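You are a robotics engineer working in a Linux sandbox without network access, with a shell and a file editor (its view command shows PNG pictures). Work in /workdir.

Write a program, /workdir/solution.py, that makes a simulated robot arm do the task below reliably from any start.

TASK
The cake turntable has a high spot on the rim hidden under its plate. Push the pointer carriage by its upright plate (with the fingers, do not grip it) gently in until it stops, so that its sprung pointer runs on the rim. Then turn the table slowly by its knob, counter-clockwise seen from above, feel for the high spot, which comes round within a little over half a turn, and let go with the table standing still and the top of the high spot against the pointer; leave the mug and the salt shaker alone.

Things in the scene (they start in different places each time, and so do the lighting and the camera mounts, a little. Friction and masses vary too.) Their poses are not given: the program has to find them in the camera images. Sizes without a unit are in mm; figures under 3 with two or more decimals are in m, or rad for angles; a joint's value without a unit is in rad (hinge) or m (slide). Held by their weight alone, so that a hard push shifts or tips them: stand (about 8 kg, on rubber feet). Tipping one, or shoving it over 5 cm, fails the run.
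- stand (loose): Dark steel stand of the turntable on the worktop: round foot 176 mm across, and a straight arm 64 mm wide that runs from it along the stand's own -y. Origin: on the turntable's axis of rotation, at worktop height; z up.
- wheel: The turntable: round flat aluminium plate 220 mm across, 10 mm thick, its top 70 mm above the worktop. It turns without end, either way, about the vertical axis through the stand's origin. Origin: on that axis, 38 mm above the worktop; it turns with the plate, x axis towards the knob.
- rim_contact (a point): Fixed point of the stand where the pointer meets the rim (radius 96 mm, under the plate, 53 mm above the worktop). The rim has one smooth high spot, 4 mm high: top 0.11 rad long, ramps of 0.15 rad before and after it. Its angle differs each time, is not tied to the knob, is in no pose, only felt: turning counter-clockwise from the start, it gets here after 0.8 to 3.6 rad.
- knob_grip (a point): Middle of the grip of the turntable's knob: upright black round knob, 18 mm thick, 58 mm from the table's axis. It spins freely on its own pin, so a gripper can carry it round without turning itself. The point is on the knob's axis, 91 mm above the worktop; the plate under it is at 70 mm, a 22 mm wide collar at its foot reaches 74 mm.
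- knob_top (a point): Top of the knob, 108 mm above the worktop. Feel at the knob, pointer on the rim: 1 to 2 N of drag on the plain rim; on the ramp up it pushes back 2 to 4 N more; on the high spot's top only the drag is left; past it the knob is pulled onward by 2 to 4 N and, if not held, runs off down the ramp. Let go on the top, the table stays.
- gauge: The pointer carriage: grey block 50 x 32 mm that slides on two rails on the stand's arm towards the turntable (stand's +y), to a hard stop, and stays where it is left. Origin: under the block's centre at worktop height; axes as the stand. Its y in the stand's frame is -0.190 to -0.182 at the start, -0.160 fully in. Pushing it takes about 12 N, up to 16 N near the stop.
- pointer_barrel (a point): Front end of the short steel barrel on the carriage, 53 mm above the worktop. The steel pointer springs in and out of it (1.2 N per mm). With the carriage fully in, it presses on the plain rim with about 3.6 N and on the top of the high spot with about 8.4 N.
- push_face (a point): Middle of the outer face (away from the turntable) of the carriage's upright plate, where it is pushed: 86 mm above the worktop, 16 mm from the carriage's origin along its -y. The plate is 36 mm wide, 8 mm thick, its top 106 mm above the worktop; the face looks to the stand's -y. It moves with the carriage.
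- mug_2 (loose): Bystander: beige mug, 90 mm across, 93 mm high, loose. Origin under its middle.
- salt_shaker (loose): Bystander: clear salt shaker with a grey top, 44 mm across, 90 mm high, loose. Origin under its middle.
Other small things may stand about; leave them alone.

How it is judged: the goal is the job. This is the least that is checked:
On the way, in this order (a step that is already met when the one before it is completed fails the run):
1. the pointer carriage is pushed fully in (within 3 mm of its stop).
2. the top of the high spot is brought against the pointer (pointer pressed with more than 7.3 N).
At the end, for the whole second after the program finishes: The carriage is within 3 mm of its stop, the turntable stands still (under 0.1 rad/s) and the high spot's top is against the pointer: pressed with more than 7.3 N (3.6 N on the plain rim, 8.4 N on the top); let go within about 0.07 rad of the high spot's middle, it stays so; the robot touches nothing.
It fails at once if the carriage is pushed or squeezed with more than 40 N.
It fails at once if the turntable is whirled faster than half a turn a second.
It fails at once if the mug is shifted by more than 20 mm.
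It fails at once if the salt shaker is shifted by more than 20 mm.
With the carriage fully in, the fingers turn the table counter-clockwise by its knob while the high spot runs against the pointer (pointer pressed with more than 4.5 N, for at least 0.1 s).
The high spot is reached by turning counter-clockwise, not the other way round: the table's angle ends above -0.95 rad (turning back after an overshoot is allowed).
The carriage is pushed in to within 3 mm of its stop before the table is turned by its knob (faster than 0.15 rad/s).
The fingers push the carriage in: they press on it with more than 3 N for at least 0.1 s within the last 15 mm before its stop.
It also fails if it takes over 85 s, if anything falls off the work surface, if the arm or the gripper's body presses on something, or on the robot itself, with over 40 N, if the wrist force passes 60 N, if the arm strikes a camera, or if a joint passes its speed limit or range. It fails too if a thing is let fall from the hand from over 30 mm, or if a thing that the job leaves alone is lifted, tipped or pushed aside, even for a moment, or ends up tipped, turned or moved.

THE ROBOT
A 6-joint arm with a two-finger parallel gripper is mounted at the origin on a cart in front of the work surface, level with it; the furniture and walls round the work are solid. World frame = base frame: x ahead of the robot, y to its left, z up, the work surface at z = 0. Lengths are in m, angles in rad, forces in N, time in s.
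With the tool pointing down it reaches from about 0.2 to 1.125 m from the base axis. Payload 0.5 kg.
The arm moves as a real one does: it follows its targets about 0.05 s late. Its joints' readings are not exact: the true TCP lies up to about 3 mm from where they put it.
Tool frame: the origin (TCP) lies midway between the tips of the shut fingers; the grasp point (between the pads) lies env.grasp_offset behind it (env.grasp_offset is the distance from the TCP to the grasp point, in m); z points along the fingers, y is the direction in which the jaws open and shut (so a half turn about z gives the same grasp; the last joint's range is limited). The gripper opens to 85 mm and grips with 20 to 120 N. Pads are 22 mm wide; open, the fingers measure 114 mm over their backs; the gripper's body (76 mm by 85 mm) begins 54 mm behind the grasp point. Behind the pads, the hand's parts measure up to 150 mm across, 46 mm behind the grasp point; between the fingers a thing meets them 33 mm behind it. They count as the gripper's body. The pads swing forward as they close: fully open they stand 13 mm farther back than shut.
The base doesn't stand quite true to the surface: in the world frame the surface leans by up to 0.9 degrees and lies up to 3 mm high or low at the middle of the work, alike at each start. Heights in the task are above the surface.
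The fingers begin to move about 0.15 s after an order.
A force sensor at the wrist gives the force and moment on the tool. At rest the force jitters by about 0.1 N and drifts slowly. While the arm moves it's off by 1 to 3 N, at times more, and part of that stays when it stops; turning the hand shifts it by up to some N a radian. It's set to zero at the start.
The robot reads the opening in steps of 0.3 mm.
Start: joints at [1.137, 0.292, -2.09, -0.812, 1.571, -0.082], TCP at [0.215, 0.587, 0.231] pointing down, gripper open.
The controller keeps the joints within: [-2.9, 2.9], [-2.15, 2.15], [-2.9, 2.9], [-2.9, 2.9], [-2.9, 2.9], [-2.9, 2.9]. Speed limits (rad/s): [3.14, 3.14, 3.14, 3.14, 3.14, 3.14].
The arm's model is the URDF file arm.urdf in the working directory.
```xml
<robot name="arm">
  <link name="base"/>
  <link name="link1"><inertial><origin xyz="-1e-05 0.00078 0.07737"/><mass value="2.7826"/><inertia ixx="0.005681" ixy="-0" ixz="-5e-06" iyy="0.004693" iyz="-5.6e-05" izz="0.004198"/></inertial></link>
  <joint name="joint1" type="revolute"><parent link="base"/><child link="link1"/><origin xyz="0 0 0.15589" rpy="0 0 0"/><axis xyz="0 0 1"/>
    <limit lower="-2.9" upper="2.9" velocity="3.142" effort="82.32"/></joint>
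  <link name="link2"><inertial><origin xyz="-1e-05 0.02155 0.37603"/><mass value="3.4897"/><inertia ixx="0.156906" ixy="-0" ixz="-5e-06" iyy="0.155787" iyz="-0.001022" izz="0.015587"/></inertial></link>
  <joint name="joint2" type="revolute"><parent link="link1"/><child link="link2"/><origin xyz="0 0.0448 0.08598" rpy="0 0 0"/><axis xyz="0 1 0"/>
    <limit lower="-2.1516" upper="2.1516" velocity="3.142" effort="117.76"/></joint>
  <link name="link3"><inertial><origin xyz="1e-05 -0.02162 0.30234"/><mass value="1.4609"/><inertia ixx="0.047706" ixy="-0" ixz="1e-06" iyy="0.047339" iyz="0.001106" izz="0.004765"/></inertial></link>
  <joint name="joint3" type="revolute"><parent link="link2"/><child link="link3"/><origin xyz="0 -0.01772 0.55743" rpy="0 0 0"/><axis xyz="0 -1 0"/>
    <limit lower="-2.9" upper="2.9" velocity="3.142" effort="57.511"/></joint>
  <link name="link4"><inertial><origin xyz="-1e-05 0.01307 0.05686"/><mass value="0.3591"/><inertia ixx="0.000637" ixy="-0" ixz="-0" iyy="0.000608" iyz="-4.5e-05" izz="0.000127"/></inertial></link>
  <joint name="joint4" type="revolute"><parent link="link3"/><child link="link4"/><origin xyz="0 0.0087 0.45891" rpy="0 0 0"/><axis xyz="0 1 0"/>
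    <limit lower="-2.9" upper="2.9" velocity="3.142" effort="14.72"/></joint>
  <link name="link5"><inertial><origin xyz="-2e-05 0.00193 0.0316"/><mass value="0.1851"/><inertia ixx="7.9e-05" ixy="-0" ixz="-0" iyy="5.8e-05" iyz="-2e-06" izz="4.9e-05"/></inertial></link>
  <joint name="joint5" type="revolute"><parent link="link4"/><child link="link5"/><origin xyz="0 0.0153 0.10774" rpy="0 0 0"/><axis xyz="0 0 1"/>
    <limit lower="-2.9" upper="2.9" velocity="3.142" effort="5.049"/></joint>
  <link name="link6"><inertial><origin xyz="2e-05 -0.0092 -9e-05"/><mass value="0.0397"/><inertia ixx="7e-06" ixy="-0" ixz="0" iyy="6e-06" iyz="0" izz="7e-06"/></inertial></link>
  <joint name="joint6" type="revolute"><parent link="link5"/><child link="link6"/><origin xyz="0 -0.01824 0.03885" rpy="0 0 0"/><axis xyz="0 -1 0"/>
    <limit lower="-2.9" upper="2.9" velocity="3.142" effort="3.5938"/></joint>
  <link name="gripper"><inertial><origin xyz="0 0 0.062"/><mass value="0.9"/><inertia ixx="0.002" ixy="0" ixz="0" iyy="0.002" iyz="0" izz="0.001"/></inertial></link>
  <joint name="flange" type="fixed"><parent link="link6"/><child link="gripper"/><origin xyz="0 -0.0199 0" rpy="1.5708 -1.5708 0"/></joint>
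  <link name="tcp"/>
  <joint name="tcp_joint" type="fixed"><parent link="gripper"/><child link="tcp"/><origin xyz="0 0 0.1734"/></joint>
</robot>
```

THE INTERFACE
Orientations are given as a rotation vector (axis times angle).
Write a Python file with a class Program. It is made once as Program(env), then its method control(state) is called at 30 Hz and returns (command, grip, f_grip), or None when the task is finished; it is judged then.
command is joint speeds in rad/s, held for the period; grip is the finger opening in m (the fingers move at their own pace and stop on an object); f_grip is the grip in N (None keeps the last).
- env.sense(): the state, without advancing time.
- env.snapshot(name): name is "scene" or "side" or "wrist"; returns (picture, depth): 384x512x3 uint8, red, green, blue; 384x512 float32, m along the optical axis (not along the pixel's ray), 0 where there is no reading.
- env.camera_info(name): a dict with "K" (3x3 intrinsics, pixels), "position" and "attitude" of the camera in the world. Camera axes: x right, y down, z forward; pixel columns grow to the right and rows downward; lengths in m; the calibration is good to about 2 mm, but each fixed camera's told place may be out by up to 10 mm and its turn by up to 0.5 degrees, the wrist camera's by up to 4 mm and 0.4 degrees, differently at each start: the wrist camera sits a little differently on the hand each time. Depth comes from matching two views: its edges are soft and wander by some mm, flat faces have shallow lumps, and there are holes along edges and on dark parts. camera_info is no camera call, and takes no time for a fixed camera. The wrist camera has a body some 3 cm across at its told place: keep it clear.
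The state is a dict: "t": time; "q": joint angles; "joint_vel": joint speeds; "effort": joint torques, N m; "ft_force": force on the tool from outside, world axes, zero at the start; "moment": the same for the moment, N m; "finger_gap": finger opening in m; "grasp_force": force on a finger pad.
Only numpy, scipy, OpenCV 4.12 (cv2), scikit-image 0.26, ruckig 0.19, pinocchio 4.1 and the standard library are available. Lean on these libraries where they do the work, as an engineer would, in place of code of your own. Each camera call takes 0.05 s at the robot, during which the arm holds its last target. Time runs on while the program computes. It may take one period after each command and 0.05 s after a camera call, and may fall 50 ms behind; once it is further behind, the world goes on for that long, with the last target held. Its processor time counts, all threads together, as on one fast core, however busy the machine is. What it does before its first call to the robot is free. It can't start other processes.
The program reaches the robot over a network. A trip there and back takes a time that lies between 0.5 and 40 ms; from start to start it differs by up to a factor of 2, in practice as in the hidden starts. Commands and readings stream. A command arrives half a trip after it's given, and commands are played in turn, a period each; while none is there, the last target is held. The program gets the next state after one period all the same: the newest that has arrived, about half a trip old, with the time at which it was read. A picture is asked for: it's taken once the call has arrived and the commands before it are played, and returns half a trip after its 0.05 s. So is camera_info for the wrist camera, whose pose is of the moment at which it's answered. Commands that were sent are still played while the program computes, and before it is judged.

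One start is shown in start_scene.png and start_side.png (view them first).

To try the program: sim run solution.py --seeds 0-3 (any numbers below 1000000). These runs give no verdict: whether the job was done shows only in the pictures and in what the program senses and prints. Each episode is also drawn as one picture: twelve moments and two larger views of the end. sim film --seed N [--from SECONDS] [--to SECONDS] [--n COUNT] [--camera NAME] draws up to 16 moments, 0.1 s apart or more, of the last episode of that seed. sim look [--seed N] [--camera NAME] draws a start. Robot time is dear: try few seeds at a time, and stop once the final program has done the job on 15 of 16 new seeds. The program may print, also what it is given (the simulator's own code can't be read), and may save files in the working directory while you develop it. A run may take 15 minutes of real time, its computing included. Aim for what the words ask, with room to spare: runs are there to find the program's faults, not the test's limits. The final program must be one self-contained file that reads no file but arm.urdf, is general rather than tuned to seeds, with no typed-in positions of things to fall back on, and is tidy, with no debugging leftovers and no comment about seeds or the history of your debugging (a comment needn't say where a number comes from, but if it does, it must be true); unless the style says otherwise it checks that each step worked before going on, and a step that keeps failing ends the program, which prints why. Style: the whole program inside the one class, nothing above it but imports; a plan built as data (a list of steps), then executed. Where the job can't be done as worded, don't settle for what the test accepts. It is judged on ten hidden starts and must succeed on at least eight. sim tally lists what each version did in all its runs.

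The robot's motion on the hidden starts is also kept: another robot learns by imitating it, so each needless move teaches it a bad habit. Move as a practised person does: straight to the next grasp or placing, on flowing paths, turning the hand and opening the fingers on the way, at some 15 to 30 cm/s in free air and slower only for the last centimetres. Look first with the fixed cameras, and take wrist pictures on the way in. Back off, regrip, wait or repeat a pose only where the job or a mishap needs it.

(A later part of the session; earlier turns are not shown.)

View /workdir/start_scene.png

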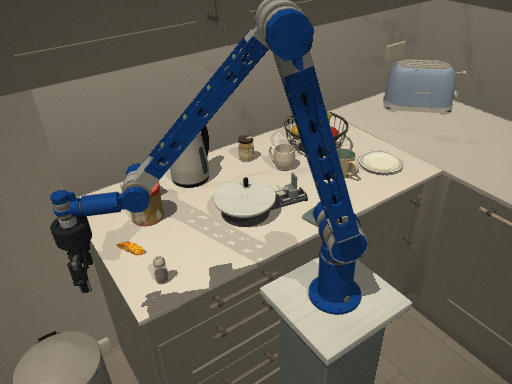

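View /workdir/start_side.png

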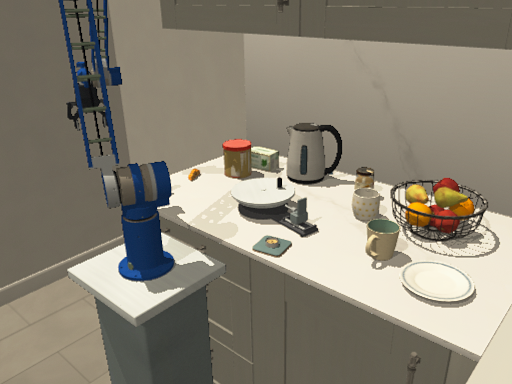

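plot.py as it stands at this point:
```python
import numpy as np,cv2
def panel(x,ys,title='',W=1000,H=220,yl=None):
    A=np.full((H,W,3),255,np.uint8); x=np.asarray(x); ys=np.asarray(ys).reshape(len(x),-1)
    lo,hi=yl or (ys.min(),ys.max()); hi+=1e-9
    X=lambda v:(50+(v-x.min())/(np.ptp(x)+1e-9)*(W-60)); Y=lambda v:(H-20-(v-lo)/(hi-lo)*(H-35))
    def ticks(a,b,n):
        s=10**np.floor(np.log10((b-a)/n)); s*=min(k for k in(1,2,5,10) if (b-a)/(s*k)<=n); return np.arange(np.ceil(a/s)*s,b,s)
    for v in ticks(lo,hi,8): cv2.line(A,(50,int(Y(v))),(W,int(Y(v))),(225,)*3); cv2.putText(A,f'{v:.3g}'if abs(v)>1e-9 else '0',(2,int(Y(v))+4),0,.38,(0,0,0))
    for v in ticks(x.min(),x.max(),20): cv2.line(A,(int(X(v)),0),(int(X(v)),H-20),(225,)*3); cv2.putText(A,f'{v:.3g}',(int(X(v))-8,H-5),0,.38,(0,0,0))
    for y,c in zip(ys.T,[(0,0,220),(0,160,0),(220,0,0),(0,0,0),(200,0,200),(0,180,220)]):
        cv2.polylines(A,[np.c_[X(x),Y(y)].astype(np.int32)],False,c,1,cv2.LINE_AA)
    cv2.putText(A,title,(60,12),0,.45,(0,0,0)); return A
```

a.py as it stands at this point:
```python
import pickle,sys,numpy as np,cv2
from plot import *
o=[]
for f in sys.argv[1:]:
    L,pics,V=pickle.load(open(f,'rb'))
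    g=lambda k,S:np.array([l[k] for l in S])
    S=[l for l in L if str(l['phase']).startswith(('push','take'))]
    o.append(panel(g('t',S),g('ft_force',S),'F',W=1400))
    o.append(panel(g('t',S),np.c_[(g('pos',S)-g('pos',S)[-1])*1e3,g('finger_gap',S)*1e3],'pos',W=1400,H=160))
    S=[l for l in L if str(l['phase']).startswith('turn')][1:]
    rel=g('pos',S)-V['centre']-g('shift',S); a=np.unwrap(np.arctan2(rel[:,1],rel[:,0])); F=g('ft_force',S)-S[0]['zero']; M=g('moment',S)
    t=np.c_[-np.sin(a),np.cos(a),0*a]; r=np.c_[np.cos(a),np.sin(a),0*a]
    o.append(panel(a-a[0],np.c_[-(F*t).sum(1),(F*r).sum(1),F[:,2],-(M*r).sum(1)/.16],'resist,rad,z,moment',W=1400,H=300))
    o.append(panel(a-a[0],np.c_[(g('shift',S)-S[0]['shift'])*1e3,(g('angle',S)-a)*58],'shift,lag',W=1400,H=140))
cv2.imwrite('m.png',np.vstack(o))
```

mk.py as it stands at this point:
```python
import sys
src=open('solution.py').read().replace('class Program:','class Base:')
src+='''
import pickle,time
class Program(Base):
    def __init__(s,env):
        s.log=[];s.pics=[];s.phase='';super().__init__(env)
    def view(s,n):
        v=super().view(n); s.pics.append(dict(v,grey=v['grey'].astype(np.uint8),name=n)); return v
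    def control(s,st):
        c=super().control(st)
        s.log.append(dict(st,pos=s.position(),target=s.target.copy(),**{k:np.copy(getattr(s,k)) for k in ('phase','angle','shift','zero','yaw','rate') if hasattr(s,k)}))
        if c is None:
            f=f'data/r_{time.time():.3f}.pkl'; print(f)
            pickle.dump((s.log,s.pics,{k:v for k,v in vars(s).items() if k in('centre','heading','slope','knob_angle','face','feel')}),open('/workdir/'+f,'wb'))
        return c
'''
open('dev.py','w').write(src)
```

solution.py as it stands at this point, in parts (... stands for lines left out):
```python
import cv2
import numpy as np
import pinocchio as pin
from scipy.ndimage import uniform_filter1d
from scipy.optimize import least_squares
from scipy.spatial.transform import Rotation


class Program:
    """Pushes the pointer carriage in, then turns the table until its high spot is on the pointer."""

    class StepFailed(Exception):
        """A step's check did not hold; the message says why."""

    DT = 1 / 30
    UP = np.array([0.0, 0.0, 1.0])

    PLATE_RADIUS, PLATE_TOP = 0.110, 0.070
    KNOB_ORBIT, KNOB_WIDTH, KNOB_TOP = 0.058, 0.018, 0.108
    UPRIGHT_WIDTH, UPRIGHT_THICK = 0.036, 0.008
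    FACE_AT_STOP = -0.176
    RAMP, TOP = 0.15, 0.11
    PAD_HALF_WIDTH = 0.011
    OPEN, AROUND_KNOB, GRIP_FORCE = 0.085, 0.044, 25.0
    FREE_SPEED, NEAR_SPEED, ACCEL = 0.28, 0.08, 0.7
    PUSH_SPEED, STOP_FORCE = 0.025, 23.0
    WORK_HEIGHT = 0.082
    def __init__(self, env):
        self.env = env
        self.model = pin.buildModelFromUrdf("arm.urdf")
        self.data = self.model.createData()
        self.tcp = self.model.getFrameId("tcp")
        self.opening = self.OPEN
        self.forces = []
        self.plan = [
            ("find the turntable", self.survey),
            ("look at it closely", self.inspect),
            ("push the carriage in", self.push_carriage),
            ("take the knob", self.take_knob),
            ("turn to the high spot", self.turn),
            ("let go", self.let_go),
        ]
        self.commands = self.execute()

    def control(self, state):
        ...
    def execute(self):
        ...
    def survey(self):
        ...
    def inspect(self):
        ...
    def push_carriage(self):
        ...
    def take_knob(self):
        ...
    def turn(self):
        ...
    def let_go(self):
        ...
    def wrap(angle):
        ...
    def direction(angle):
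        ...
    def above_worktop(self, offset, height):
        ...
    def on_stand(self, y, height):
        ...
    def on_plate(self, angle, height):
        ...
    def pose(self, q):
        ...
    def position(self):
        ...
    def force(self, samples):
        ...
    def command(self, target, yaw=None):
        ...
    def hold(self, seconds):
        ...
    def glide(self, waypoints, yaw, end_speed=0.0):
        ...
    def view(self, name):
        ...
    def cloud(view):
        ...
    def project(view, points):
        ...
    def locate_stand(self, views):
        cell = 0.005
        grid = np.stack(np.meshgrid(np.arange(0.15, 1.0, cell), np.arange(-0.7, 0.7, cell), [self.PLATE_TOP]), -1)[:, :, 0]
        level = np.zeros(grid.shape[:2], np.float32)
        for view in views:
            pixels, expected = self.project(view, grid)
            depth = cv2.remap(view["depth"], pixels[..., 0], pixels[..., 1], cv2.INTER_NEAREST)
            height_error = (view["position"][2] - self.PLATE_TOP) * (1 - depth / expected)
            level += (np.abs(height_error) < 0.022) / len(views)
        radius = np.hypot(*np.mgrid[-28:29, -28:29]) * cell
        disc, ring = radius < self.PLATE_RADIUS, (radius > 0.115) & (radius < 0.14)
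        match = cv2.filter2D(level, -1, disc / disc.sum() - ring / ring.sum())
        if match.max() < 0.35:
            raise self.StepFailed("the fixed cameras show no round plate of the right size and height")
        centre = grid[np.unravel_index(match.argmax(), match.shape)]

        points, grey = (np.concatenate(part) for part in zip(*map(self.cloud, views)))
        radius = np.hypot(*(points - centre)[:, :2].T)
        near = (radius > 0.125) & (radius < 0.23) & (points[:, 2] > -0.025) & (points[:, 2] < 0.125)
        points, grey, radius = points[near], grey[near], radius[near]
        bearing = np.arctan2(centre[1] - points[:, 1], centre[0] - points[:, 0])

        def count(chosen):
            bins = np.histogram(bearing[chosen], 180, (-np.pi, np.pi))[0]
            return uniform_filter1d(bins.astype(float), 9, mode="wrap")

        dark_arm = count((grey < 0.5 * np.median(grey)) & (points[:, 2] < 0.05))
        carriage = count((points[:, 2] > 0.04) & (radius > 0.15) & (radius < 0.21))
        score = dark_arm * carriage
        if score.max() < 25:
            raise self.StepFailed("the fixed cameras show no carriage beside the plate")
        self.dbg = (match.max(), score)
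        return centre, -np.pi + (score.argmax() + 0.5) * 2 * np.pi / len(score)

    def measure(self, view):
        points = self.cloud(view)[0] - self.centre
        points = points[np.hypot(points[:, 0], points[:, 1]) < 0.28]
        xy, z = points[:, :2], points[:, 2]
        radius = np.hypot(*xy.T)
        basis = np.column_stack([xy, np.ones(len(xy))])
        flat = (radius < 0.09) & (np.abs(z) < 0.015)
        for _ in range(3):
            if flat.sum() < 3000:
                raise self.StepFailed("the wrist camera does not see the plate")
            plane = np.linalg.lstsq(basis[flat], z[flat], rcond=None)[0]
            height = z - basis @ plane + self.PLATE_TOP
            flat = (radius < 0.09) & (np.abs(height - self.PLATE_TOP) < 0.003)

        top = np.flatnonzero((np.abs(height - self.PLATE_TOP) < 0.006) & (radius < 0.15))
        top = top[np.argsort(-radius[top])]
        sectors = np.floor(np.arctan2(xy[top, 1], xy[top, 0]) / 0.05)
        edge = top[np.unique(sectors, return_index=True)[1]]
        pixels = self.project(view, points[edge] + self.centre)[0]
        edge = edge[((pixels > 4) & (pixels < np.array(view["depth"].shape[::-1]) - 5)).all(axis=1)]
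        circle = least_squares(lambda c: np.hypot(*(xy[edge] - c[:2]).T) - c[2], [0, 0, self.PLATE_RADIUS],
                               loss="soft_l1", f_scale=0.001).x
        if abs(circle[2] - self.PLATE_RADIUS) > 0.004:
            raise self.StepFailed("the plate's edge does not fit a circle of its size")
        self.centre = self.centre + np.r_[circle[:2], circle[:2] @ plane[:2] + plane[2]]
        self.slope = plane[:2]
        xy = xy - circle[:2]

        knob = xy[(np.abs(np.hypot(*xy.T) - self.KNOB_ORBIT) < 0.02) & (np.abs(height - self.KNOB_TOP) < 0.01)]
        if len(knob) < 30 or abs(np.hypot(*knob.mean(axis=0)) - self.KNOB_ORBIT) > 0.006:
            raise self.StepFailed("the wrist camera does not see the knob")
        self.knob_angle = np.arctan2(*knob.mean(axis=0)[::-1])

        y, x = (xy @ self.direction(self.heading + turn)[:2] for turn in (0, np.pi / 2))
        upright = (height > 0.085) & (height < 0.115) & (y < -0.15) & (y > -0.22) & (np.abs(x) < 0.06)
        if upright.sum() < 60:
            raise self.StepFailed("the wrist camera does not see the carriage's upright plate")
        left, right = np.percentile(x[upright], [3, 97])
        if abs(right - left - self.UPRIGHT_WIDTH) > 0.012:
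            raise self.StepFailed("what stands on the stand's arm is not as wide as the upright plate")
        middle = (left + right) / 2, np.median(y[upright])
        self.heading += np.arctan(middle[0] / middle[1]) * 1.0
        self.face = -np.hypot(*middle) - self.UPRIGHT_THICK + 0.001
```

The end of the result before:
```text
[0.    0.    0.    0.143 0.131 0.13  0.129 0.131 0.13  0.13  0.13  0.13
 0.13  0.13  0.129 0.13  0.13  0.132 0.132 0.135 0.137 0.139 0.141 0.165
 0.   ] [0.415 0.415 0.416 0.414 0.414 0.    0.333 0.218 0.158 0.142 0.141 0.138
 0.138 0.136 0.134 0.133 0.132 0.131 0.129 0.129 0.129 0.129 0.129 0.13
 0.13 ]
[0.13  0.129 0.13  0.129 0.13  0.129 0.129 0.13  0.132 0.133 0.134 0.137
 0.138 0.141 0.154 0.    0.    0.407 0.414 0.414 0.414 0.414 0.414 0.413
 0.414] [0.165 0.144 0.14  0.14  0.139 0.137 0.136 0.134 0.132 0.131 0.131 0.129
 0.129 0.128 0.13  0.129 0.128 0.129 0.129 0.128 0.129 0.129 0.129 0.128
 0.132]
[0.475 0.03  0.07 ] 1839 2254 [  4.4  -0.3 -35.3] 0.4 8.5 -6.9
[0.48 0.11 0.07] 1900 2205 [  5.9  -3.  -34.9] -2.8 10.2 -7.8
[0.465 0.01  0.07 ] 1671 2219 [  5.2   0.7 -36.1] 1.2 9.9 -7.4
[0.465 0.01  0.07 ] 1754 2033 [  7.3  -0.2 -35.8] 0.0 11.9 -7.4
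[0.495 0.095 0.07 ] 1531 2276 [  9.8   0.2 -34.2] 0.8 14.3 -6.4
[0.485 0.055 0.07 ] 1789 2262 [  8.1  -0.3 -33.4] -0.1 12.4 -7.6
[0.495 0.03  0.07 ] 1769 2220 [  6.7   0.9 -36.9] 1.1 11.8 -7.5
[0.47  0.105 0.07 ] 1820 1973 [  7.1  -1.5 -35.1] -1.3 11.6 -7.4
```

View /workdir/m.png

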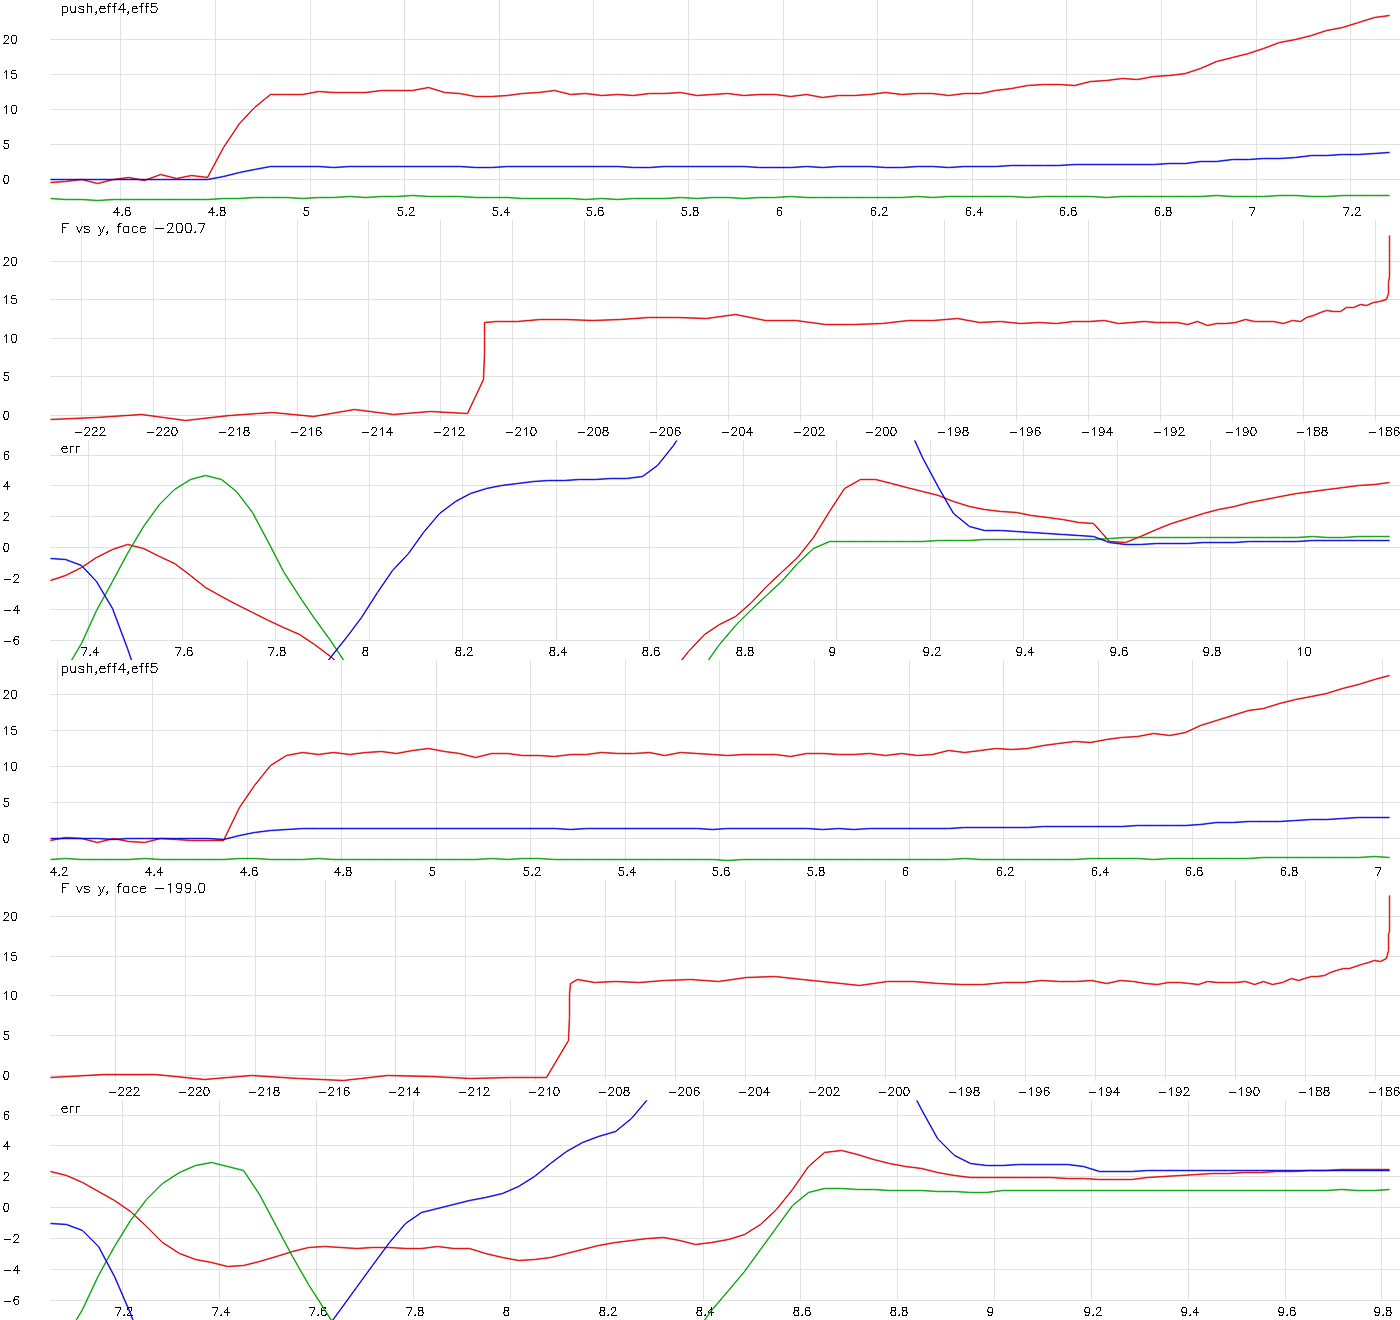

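```bash
cd /workdir; python3 - <<'E'
import pickle,glob,numpy as np,cv2
from plot import *
o=[]
for f in sorted(glob.glob('data/v_*'))[:2]:
    L=pickle.load(open(f,'rb'))[0]
    g=lambda k:np.array([l[k] for l in L]); t=g('t');q=g('q');qc=g('qc')
    qd=np.column_stack([np.interp(t-.11,t,c) for c in qc.T])
    o.append(panel(t,(q-qd)*1e3,'err mrad',W=1400,H=330,yl=(-8,8)))
    o.append(panel(t,np.gradient(qc,t,axis=0),'v',W=1400,yl=(-.08,.08)))
cv2.imwrite('m.png',np.vstack(o))
E
```

View /workdir/m.png

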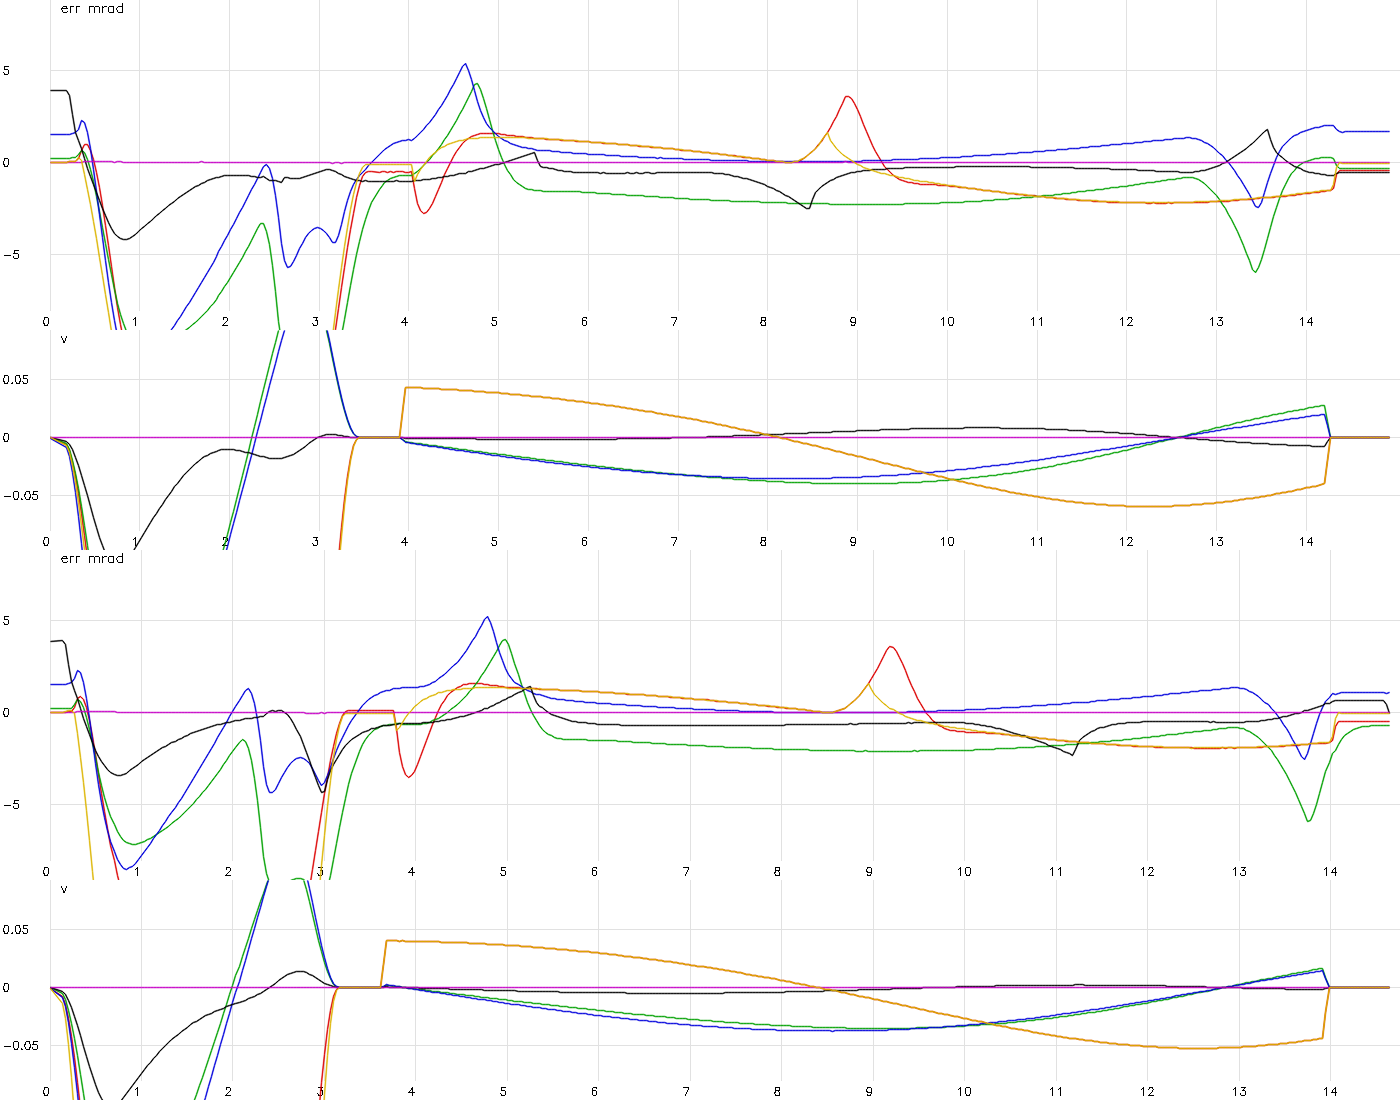

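```bash
cd /workdir; cat > solution.py <<'E'
import cv2
import numpy as np
import pinocchio as pin
from scipy.ndimage import uniform_filter1d
from scipy.optimize import least_squares
from scipy.spatial.transform import Rotation


class Program:
    """Pushes the pointer carriage in, then turns the table until its high spot is on the pointer.

    The hand points down throughout. Yaw is the bearing of the tool's x axis, heading that of
    the stand's y axis, and the table's angle is the bearing of its knob from its axis.
    """

    class StepFailed(Exception):
        """A step's check did not hold; the message says why."""

    DT = 1 / 30
    UP = np.array([0.0, 0.0, 1.0])
    ATTEMPTS = 3

    # The turntable (m, rad). Heights are above the worktop.
    PLATE_RADIUS, PLATE_TOP = 0.110, 0.070
    KNOB_ORBIT, KNOB_WIDTH, KNOB_TOP = 0.058, 0.018, 0.108
    UPRIGHT_WIDTH, UPRIGHT_THICKNESS, FACE_AT_STOP = 0.036, 0.008, -0.176
    RAMP, TOP, SEARCH_ARC = 0.15, 0.11, 4.0

    # The hand (m, N).
    PAD_HALF_WIDTH = 0.011
    OPEN, AROUND_KNOB, SHUT, GRIP_FORCE = 0.085, 0.044, 0.0, 22.0
    WORK_HEIGHT, CLEAR_HEIGHT, VIEW_HEIGHT = 0.082, 0.137, 0.22

    # Speeds (m/s, rad/s) and accelerations.
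    FREE_SPEED, FREE_ACCEL = 0.28, 0.7
    PUSH_SPEED, SEATING_SPEED = 0.03, 0.01
    TURN_RATE, CREEP_RATE, TURN_ACCEL = 0.4, 0.04, 1.5

    # Forces (N), and how fast the hand gives way to a side load (m/s per N).
    STOP_FORCE, RAMP_FORCE, BUMP_FORCE, JAM_FORCE = 18.5, 1.7, 15.0, 34.0
    GIVE = 0.0004

    def __init__(self, env):
        self.env = env
        self.model = pin.buildModelFromUrdf("arm.urdf")
        self.data = self.model.createData()
        self.tcp = self.model.getFrameId("tcp")
        self.opening = self.OPEN
        self.forces = []
        self.carriage_in = False
        self.high_spot = None
        # Each step: its name, its action, and the action to resume from if its check fails.
        self.plan = [
            ("find the turntable", self.survey, self.survey),
            ("measure the turntable", self.inspect, self.inspect),
            ("push the carriage in", self.push_carriage, self.inspect),
            ("take the knob", self.take_knob, self.inspect),
            ("turn to the high spot", self.turn_to_high_spot, self.inspect),
            ("leave the table on the high spot", self.let_go, self.inspect),
        ]
        self.commands = self.execute()

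    def control(self, state):
        self.state = state
        self.forces.append(np.array(state["ft_force"]))
        return next(self.commands, None)

    def execute(self):
        """Runs the plan, yielding one command per period."""
        self.q = np.array(self.state["q"])
        start = self.pose(self.q)
        self.target = start.translation
        self.yaw = np.arctan2(start.rotation[1, 0], start.rotation[0, 0])
        actions = [action for _, action, _ in self.plan]
        failures = [0] * len(self.plan)
        self.step = 0
        while self.step < len(self.plan):
            name, action, resume = self.plan[self.step]
            try:
                yield from action()
                self.step += 1
            except self.StepFailed as why:
                failures[self.step] += 1
                print(f"Could not {name} (try {failures[self.step]} of {self.ATTEMPTS}): {why}.")
                yield from self.withdraw()
                if failures[self.step] == self.ATTEMPTS:
                    print("Giving up.")
                    return
                self.step = actions.index(resume)
        print("Done: the carriage is in and the table stands on its high spot.")

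    # ------------------------------------------------------------------ steps

    def survey(self):
        """Finds the stand roughly with the fixed cameras."""
        views = [self.view("scene"), self.view("side")]
        self.centre = self.find_plate(views)
        self.heading = self.find_arm(views)
        self.slope = np.zeros(2)
        yield from ()

    def inspect(self):
        """Measures plate, knob and carriage in one wrist picture on the way to the carriage."""
        self.opening = self.OPEN
        yield from self.glide([self.on_stand(-0.08, self.VIEW_HEIGHT)], self.heading)
        yield from self.hold(0.07)
        view = self.view("wrist")
        self.camera_error = self.measure_camera_error(view)
        points = self.wrist_cloud(view)
        self.centre, self.slope = self.measure_plate(view, points)
        self.angle = self.measure_knob(points)
        self.heading, self.face = self.measure_upright(points)

    def push_carriage(self):
        """Pushes the upright plate with the edge of the shut fingers until the carriage stalls."""
        if self.carriage_in:
            return
        self.opening = self.SHUT
        touch = self.face - self.PAD_HALF_WIDTH
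        yield from self.glide([self.on_stand(touch - 0.016, self.CLEAR_HEIGHT + 0.01),
                               self.on_stand(touch - 0.016, self.WORK_HEIGHT),
                               self.on_stand(touch - 0.008, self.WORK_HEIGHT)],
                              self.heading, end_speed=self.PUSH_SPEED)
        self.zero = self.force(6)
        inward = self.direction(self.heading)
        stop = self.on_stand(self.FACE_AT_STOP - self.PAD_HALF_WIDTH, self.WORK_HEIGHT)
        to_go = []
        while True:
            to_go.append((stop - self.position()) @ inward)
            stalled = len(to_go) > 3 and to_go[-4] - to_go[-1] < 0.0002
            if stalled and -self.load() @ inward > self.STOP_FORCE and to_go[-1] < 0.006:
                break
            if np.linalg.norm(self.load()) > self.JAM_FORCE - 6:
                raise self.StepFailed(f"it jams {to_go[-1] * 1000:.0f} mm before its stop")
            if to_go[-1] < -0.008:
                raise self.StepFailed("the fingers met no stop")
            speed = np.clip(2.5 * to_go[-1], self.SEATING_SPEED, self.PUSH_SPEED)
            yield self.command(self.target + inward * speed * self.DT + self.give_way(inward))
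        self.carriage_in = True

    def take_knob(self):
        """Grips the knob with the jaws along the table's radius, so that closing does not turn it."""
        grip = self.on_orbit(self.angle)
        rise = (self.CLEAR_HEIGHT - self.WORK_HEIGHT) * self.UP
        path = [grip + rise, grip]
        if self.target[2] < grip[2] + rise[2] / 2:
            back = self.position() - 0.01 * self.direction(self.heading)
            path = [back, back + rise] + path
        yaws = [self.wrap(self.angle + side * np.pi / 2) for side in (1, -1)]
        self.opening = self.AROUND_KNOB
        yield from self.glide(path, min(yaws, key=lambda yaw: abs(yaw - self.yaw) + 0.3 * abs(yaw)))

        self.opening = self.SHUT
        yield from self.hold(0.1)
        for _ in range(round(1.5 / self.DT)):
            if self.holding_knob():
                self.shift = self.target - grip
                return
            if self.state["finger_gap"] > self.KNOB_WIDTH + 0.012:
                self.zero = self.force(3)
            yield self.command(self.target + 0.12 * (grip - self.position()))
        raise self.StepFailed(f"the fingers closed to {self.state['finger_gap'] * 1000:.0f} mm without gripping it")

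    def turn_to_high_spot(self):
        """Turns counter-clockwise until the knob pushes back, then on to the middle of the top."""
        self.rate = 0.0
        if self.high_spot is not None:
            before = self.angle + self.wrap(self.high_spot - 0.6 - self.angle)
            while abs(before - self.table_angle()) > 0.03:
                yield self.turn_towards(before)
        search_end = self.angle + self.SEARCH_ARC
        angles, resistances = [], []
        foot = None
        while True:
            angle = self.table_angle()
            angles.append(angle)
            resistances.append(-self.load(1) @ self.direction(angle + np.pi / 2))
            if foot is None:
                foot, drag = self.find_ramp(np.array(angles), np.array(resistances))
            goal = search_end
            if foot is not None:
                goal = angles[foot] + self.RAMP + self.TOP / 2
                extra = np.array(resistances[foot + 1:]) - drag
                if angle < angles[foot] + self.RAMP / 2 and extra.mean() < 0.7 * self.RAMP_FORCE:
                    foot = None
            if angle > goal - 0.012:
                break
            yield self.turn_towards(goal)
        if foot is None:
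            raise self.StepFailed("no ramp was felt")
        self.high_spot = goal
        remaining = extra[-4:].mean()
        if not -self.RAMP_FORCE < remaining < 0.75 * extra.max():
            raise self.StepFailed(f"the knob pushes back with {remaining:.1f} N over the drag, as on a ramp")

    def let_go(self):
        """Releases the knob, lifts the hand clear and looks whether the table has stayed."""
        yield from self.release()
        yield from self.glide([self.target + (self.CLEAR_HEIGHT - self.WORK_HEIGHT) * self.UP], self.yaw)
        yield from self.hold(0.07)
        off = self.wrap(self.measure_knob(self.wrist_cloud(self.view("wrist"))) - self.high_spot)
        self.off = off
        if abs(off) > 0.1:
            raise self.StepFailed(f"the table stands {off:.2f} rad from the middle of the top")

    def withdraw(self):
        """After a failure: takes the load off, lets go and rises clear of the turntable."""
        if self.target[2] < self.CLEAR_HEIGHT + 0.03:
            yield self.command(self.position())
            yield from self.release()
            yield from self.glide([np.r_[self.target[:2], self.CLEAR_HEIGHT + 0.04]], self.yaw, guarded=False)

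    # ------------------------------------------------------------------ touch

    def force(self, samples):
        return np.mean(self.forces[-samples:], axis=0)

    def load(self, samples=2):
        """Force on the hand beyond what the sensor read just before the contact."""
        return self.force(samples) - self.zero

    def give_way(self, travel):
        """One period's displacement that eases the load across the direction of travel."""
        load = self.load()
        return np.clip(self.GIVE * (load - travel * (load @ travel)), -0.005, 0.005) * self.DT

    def holding_knob(self):
        return abs(self.state["finger_gap"] - self.KNOB_WIDTH) < 0.004 and self.state["grasp_force"] > 5.0

    def release(self):
        self.opening = self.AROUND_KNOB
        for _ in range(round(1.0 / self.DT)):
            if self.state["finger_gap"] > self.KNOB_WIDTH + 0.006:
                return
            yield self.command(self.target)

    def table_angle(self):
        """The table's angle as the hand on the knob reads it, unwrapped like the commanded one."""
        x, y, _ = self.position() - self.shift - self.centre
        return self.angle + self.wrap(np.arctan2(y, x) - self.angle)

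    def turn_towards(self, goal):
        """One period of carrying the knob round; slows near the goal and creeps the last bit."""
        if not self.holding_knob():
            raise self.StepFailed("the knob slipped from the fingers")
        if np.linalg.norm(self.load()) > self.JAM_FORCE:
            raise self.StepFailed("the table is jammed")
        sense = np.sign(goal - self.table_angle())
        wanted = sense * np.clip(5.0 * sense * (goal - self.angle), self.CREEP_RATE, self.TURN_RATE)
        self.rate += np.clip(wanted - self.rate, -self.TURN_ACCEL * self.DT, self.TURN_ACCEL * self.DT)
        self.angle += self.rate * self.DT
        self.shift += self.give_way(self.direction(self.angle + np.pi / 2))
        return self.command(self.on_orbit(self.angle) + self.shift)

    def find_ramp(self, angles, resistances):
        """If the resistance has just stepped up: the last sample before the step, and the plain drag."""
        behind = angles[-1] - angles
        if behind[0] < 0.25:
            return None, None
        drag = np.median(resistances[(behind > 0.04) & (behind < 0.25)])
        if resistances[-2:].min() < drag + self.RAMP_FORCE:
            return None, None
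        return np.flatnonzero(resistances < drag + self.RAMP_FORCE / 2)[-1], drag

    # ------------------------------------------------------------------ geometry

    @staticmethod
    def wrap(angle):
        return (angle + np.pi) % (2 * np.pi) - np.pi

    @staticmethod
    def direction(angle):
        return np.array([np.cos(angle), np.sin(angle), 0.0])

    def above_worktop(self, offset, height):
        """World point at a horizontal offset from the table's axis and a height above the worktop."""
        return self.centre + offset + (offset[:2] @ self.slope + height - self.PLATE_TOP) * self.UP

    def on_stand(self, y, height):
        return self.above_worktop(y * self.direction(self.heading), height)

    def on_orbit(self, angle):
        return self.above_worktop(self.KNOB_ORBIT * self.direction(angle), self.WORK_HEIGHT)

    def heights(self, points):
        """Heights of world points above the worktop."""
        offsets = points - self.centre
        return offsets[:, 2] - offsets[:, :2] @ self.slope + self.PLATE_TOP

    # ------------------------------------------------------------------ motion

    def pose(self, q):
        pin.framesForwardKinematics(self.model, self.data, np.array(q))
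        return self.data.oMf[self.tcp].copy()

    def position(self):
        return self.pose(self.state["q"]).translation

    def command(self, target, yaw=None):
        """The command that brings the TCP's target to a new place in one period."""
        self.target = np.array(target)
        self.yaw = self.yaw if yaw is None else yaw
        c, s = np.cos(self.yaw), np.sin(self.yaw)
        goal = pin.SE3(np.array([[c, s, 0], [s, -c, 0], [0, 0, -1]]), self.target)
        q = self.q.copy()
        for _ in range(3):
            error = pin.log6(self.pose(q).actInv(goal)).vector
            jacobian = pin.computeFrameJacobian(self.model, self.data, q, self.tcp)
            q += np.linalg.solve(jacobian.T @ jacobian + 1e-6 * np.eye(6), jacobian.T @ error)
        q = np.clip(q, self.model.lowerPositionLimit + 0.02, self.model.upperPositionLimit - 0.02)
        speeds = np.clip((q - self.q) / self.DT, -2.0, 2.0)
        self.q += speeds * self.DT
        return speeds, self.opening, self.GRIP_FORCE

    def hold(self, seconds):
        for _ in range(round(seconds / self.DT)):
            yield self.command(self.target)

    def glide(self, waypoints, yaw, end_speed=0.0, guarded=True):
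        """One flowing move past the waypoints, turning the hand on the way."""
        corners = np.array([self.target, *waypoints])
        if np.linalg.norm(np.diff(corners, axis=0), axis=1).sum() < 0.001:
            return
        path, along = self.rounded_path(corners)
        bend = np.linalg.norm(np.gradient(np.gradient(path, along, axis=0), along, axis=0), axis=1)
        limit = np.minimum(self.FREE_SPEED ** 2, self.FREE_ACCEL / (bend + 1e-6))
        limit[[0, -1]] = 0.0, end_speed ** 2
        speed = np.sqrt((limit + 2 * self.FREE_ACCEL * np.abs(along[:, None] - along)).min(axis=1))
        times = np.r_[0, np.cumsum(2 * np.diff(along) / (speed[1:] + speed[:-1]))]
        start_yaw = self.yaw
        periods = int(np.ceil(max(times[-1], abs(yaw - start_yaw)) / self.DT))
        allowed = np.inf
        for share in np.arange(1, periods + 1) / periods:
            # The force left from a contact that the hand is leaving does not count as a bump.
            felt = np.linalg.norm(self.force(2))
            if guarded and felt > allowed:
                raise self.StepFailed("the hand ran into something")
            allowed = min(allowed, felt + self.BUMP_FORCE)
            yield self.command([np.interp(share * times[-1], times, axis) for axis in path.T],
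                               start_yaw + (yaw - start_yaw) * (1 - np.cos(np.pi * share)) / 2)

    @staticmethod
    def rounded_path(corners):
        """Evenly spaced points on a polyline with rounded corners, and their distances along it."""
        legs = np.diff(corners, axis=0)
        lengths = np.linalg.norm(legs, axis=1)
        room = lengths / 2
        room[[0, -1]] = 0.95 * lengths[[0, -1]]
        blends = legs * (np.minimum(room, 0.035) / lengths)[:, None]
        u = np.linspace(0, 1, 100)[:, None]
        bends = [corners[i] - (1 - u) ** 2 * blends[i - 1] + u ** 2 * blends[i] for i in range(1, len(legs))]
        path = np.vstack([corners[0], *bends, corners[-1]])
        distance = np.r_[0, np.cumsum(np.linalg.norm(np.diff(path, axis=0), axis=1))]
        along = np.linspace(0, distance[-1], 400)
        return np.column_stack([np.interp(along, distance, axis) for axis in path.T]), along

    # ------------------------------------------------------------------ vision

    def view(self, name):
        """A picture with its camera's pose, and its depth readings as world points."""
        picture, depth = self.env.snapshot(name)
        info = self.env.camera_info(name)
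        K, position = np.array(info["K"]), np.array(info["position"])
        rotation = Rotation.from_rotvec(info["attitude"]).as_matrix()
        rows, columns = np.nonzero(depth > 0)
        rays = np.column_stack([columns, rows, np.ones(len(rows))]) @ (rotation @ np.linalg.inv(K)).T
        return {"depth": depth, "K": K, "position": position, "rotation": rotation,
                "points": rays * depth[rows, columns, None] + position, "grey": picture[rows, columns, 1]}

    @staticmethod
    def project(view, points):
        """Pixels and depths at which world points appear."""
        local = (points - view["position"]) @ view["rotation"]
        return (local @ view["K"].T / local[..., 2:])[..., :2].astype(np.float32), local[..., 2]

    def find_plate(self, views):
        """Rough middle of the plate: the best disc in a map of where there is a surface at its height."""
        cell = 0.005
        grid = np.stack(np.meshgrid(np.arange(0.15, 1.0, cell), np.arange(-0.7, 0.7, cell), self.PLATE_TOP), -1)[:, :, 0]
        level = np.zeros(grid.shape[:2], np.float32)
        for view in views:
            pixels, expected = self.project(view, grid)
            depth = cv2.remap(view["depth"], pixels[..., 0], pixels[..., 1], cv2.INTER_NEAREST)
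            height_error = (view["position"][2] - self.PLATE_TOP) * (1 - depth / expected)
            level += (np.abs(height_error) < 0.022) / len(views)
        radius = np.hypot(*np.mgrid[-28:29, -28:29]) * cell
        disc, ring = radius < self.PLATE_RADIUS, (radius > 0.115) & (radius < 0.14)
        match = cv2.filter2D(level, -1, disc / disc.sum() - ring / ring.sum())
        if match.max() < 0.35:
            raise self.StepFailed("the fixed cameras show no round plate of its size and height")
        return grid[np.unravel_index(match.argmax(), match.shape)]

    def find_arm(self, views):
        """Rough heading of the stand, from the side on which something tall stands on something dark."""
        points, grey = (np.concatenate([view[key] for view in views]) for key in ("points", "grey"))
        radius, z = np.hypot(*(points - self.centre)[:, :2].T), points[:, 2]
        near = (radius > 0.125) & (radius < 0.23) & (z > -0.025) & (z < 0.125)
        points, grey, radius, z = points[near], grey[near], radius[near], z[near]
        bearing = np.arctan2(self.centre[1] - points[:, 1], self.centre[0] - points[:, 0])
        edges = np.linspace(-np.pi, np.pi, 181)
        dark = (grey < 0.5 * np.median(grey)) & (z < 0.05)
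        tall = (z > 0.04) & (radius > 0.15) & (radius < 0.21)
        score = np.prod([uniform_filter1d(np.histogram(bearing[chosen], edges)[0].astype(float), 9, mode="wrap")
                         for chosen in (dark, tall)], axis=0)
        if score.max() < 25:
            raise self.StepFailed("the fixed cameras show no carriage beside the plate")
        return edges[score.argmax():][:2].mean()

    def measure_camera_error(self, view):
        """How far the wrist camera sees the open fingers from where they are, in the tool's frame."""
        hand = self.pose(self.state["q"])
        points = view["points"][view["points"][:, 2] > hand.translation[2]]
        x, y, z = ((points - hand.translation) @ hand.rotation).T
        pads = (z > -0.05) & (np.abs(x) < 0.03) & (np.abs(y) < 0.08)
        left, right = y[pads & (y < 0)], y[pads & (y > 0)]
        if min(len(left), len(right)) < 200:
            raise self.StepFailed("the wrist camera does not see the fingers")
        error = [np.percentile(x[pads], 90) - self.PAD_HALF_WIDTH,
                 (np.percentile(left, 90) + np.percentile(right, 10)) / 2, 0.0]
        return np.clip(error, -0.005, 0.005)

    def wrist_cloud(self, view):
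        """The wrist camera's points round the turntable, corrected for its place on the hand."""
        points = view["points"]
        points = points[np.hypot(*(points - self.centre)[:, :2].T) < 0.28]
        return points - self.pose(self.state["q"]).rotation @ self.camera_error

    def measure_plate(self, view, points):
        """Middle and slope of the plate's top, from a plane through it and a circle through its edge."""
        offsets = points - self.centre
        near = np.hypot(offsets[:, 0], offsets[:, 1]) < 0.15
        points, xy, z = points[near], offsets[near, :2], offsets[near, 2]
        radius = np.hypot(*xy.T)
        basis = np.column_stack([xy, np.ones(len(xy))])
        flat = np.abs(z) < 0.015
        for _ in range(3):
            flat &= radius < 0.09
            if flat.sum() < 3000:
                raise self.StepFailed("the wrist camera does not see the plate")
            plane = np.linalg.lstsq(basis[flat], z[flat], rcond=None)[0]
            flat = np.abs(z - basis @ plane) < 0.004
        top = np.flatnonzero(flat)
        top = top[np.argsort(-radius[top])]
        sectors = np.floor(np.arctan2(xy[top, 1], xy[top, 0]) / 0.05)
        edge = top[np.unique(sectors, return_index=True)[1]]
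        pixels = self.project(view, points[edge])[0]
        edge = edge[((pixels > 8) & (pixels < np.array(view["depth"].shape[::-1]) - 9)).all(axis=1)]
        circle = least_squares(lambda c: np.hypot(*(xy[edge] - c[:2]).T) - c[2], [0, 0, self.PLATE_RADIUS],
                               loss="soft_l1", f_scale=0.001).x
        if abs(circle[2] - self.PLATE_RADIUS) > 0.005:
            raise self.StepFailed("the plate's edge does not fit a circle of its size")
        return self.centre + np.r_[circle[:2], circle[:2] @ plane[:2] + plane[2]], plane[:2]

    def measure_knob(self, points):
        """The table's angle, from the top of the knob."""
        xy = (points - self.centre)[:, :2]
        top = xy[(np.abs(np.hypot(*xy.T) - self.KNOB_ORBIT) < 0.02) & (np.abs(self.heights(points) - self.KNOB_TOP) < 0.008)]
        if len(top) < 30 or abs(np.hypot(*top.mean(axis=0)) - self.KNOB_ORBIT) > 0.007:
            raise self.StepFailed("the wrist camera does not see the knob")
        return np.arctan2(*top.mean(axis=0)[::-1])

    def measure_upright(self, points):
        """The stand's heading and the push face's y, from the inner face of the upright plate."""
        along, across = ((points - self.centre) @ self.direction(self.heading + turn) for turn in (0, np.pi / 2))
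        upright = (np.abs(self.heights(points) - 0.1) < 0.015) & (np.abs(along + 0.185) < 0.035) & (np.abs(across) < 0.06)
        if upright.sum() < 60:
            raise self.StepFailed("the wrist camera does not see the carriage's upright plate")
        sides = np.percentile(across[upright], [3, 97])
        if abs(np.ptp(sides) - self.UPRIGHT_WIDTH) > 0.012:
            raise self.StepFailed("what stands on the stand's arm is not as wide as the upright plate")
        side, back = sides.mean(), -np.median(along[upright])
        return self.heading - np.arctan2(side, back), -np.hypot(side, back) - self.UPRIGHT_THICKNESS
E
cat > mk.py <<'E'
import sys
src=open('solution.py').read().replace('class Program:','class Base:')
src+='''
import pickle,time
class Program(Base):
    def __init__(s,env):
        s.log=[];s.pics=[];super().__init__(env)
    def view(s,n):
        v=super().view(n); s.pics.append({k:v[k] for k in v if k not in('points','grey')}); return v
    def control(s,st):
        c=super().control(st)
        s.log.append(dict(st,pos=s.position(),target=s.target.copy(),phase=s.plan[min(s.step,5)][0],**{k:np.copy(getattr(s,k)) for k in ('angle','shift','zero','yaw','rate') if hasattr(s,k)}))
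        if c is None:
            f=f'data/r_{time.time():.3f}.pkl'; print(f, 'off',getattr(s,'off',None),'camerr',s.camera_error.round(4),'heading',round(s.heading,2))
            pickle.dump((s.log,s.pics,{k:v for k,v in vars(s).items() if k in('centre','heading','slope','face','high_spot','camera_error')}),open('/workdir/'+f,'wb'))
        return c
'''+(open(sys.argv[1]).read() if len(sys.argv)>1 else '')
open('dev.py','w').write(src)
E
cat > t.py <<'E'
import solution,pickle,glob,numpy as np,time
class E:
    def __init__(s,d): s.d=dict(zip(('scene','side','wrist'),d))
    def snapshot(s,n): return s.d[n][0]
    def camera_info(s,n): return s.d[n][1]
for f in sorted(glob.glob('data/v_*')):
    d=pickle.load(open(f,'rb'))[1]
    p=solution.Program(E(d)); t=time.process_time(); list(p.survey()); t1=time.process_time(); h=p.heading; c=p.centre
    p.state=d[2][2]; p.glide=lambda *a:(); p.hold=p.glide; list(p.inspect())
    print(round(h,3),round(p.heading,3),(p.centre-c).round(4),round(p.face,4),round(p.angle,2),p.camera_error.round(4),round(t1-t,3),round(time.process_time()-t1,3))
E
export OMP_NUM_THREADS=1 OPENBLAS_NUM_THREADS=1; python3 t.py && python3 mk.py && sim run dev.py --seeds 0-3
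```

```text
1.309 1.318 [ 0.0109 -0.0083 -0.0045] -0.2056 -0.16 [-0.0025  0.0004  0.    ] 0.175 0.14
1.868 1.834 [ 0.0121  0.0034 -0.0028] -0.2003 0.07 [-0.0008 -0.0028  0.    ] 0.1 0.131
1.344 1.273 [ 0.0303  0.0077 -0.0018] -0.2017 0.0 [-0.0011  0.0012  0.    ] 0.094 0.135
1.693 1.611 [ 0.0143  0.0033 -0.0024] -0.2036 -0.38 [0.0009 0.     0.    ] 0.114 0.133
1.414 1.431 [ 0.0065 -0.0017 -0.0061] -0.2039 -0.6 [0.0033 0.0008 0.    ] 0.11 0.134
1.344 1.311 [ 0.0199 -0.0037 -0.0071] -0.2 -0.15 [ 0.0014 -0.0001  0.    ] 0.103 0.105
1.449 1.492 [-0.0024 -0.0018 -0.0003] -0.2008 0.38 [0.0008 0.0011 0.    ] 0.089 0.099
1.449 1.401 [ 0.0259  0.0001 -0.0032] -0.2071 -0.37 [ 0.0006 -0.0013  0.    ] 0.08 0.089
seed 0: ran (14.88 s, 0.05 s of it while the program computed)
  peaks (forces smoothed over 0.04 s; joint_speed as a share of its limit): {'wrist_N': 19.95, 'joint_speed': 0.24}
  printed:
    Done: the carriage is in and the table stands on its high spot.
    data/r_1799216282.092.pkl off 0.05246933638998108 camerr [-0.0012  0.0016  0.    ] heading 1.27
seed 1: ran (17.33 s)
  peaks (forces smoothed over 0.04 s; joint_speed as a share of its limit): {'wrist_N': 19.99, 'joint_speed': 0.31}
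  printed:
    Done: the carriage is in and the table stands on its high spot.
    data/r_1799216293.866.pkl off 0.015660066709117793 camerr [-0.0009 -0.0026  0.    ] heading 1.84
seed 2: ran (15.77 s)
  peaks (forces smoothed over 0.04 s; joint_speed as a share of its limit): {'wrist_N': 26.46, 'joint_speed': 0.23}
  printed:
    Done: the carriage is in and the table stands on its high spot.
    data/r_1799216290.212.pkl off 0.03953365440406742 camerr [-0.0024  0.0006  0.    ] heading 1.32
seed 3: ran (18.21 s)
  peaks (forces smoothed over 0.04 s; joint_speed as a share of its limit): {'wrist_N': 23.54, 'joint_speed': 0.29}
  printed:
    Done: the carriage is in and the table stands on its high spot.
    data/r_1799216296.470.pkl off -0.012956575180331775 camerr [0.0009 0.0003 0.    ] heading 1.61
seed 0 drawn, picture: /workdir/pics/film_18_0.png
seed 1 drawn, picture: /workdir/pics/film_18_1.png
seed 2 drawn, picture: /workdir/pics/film_18_2.png
seed 3 drawn, picture: /workdir/pics/film_18_3.png
4 run
```

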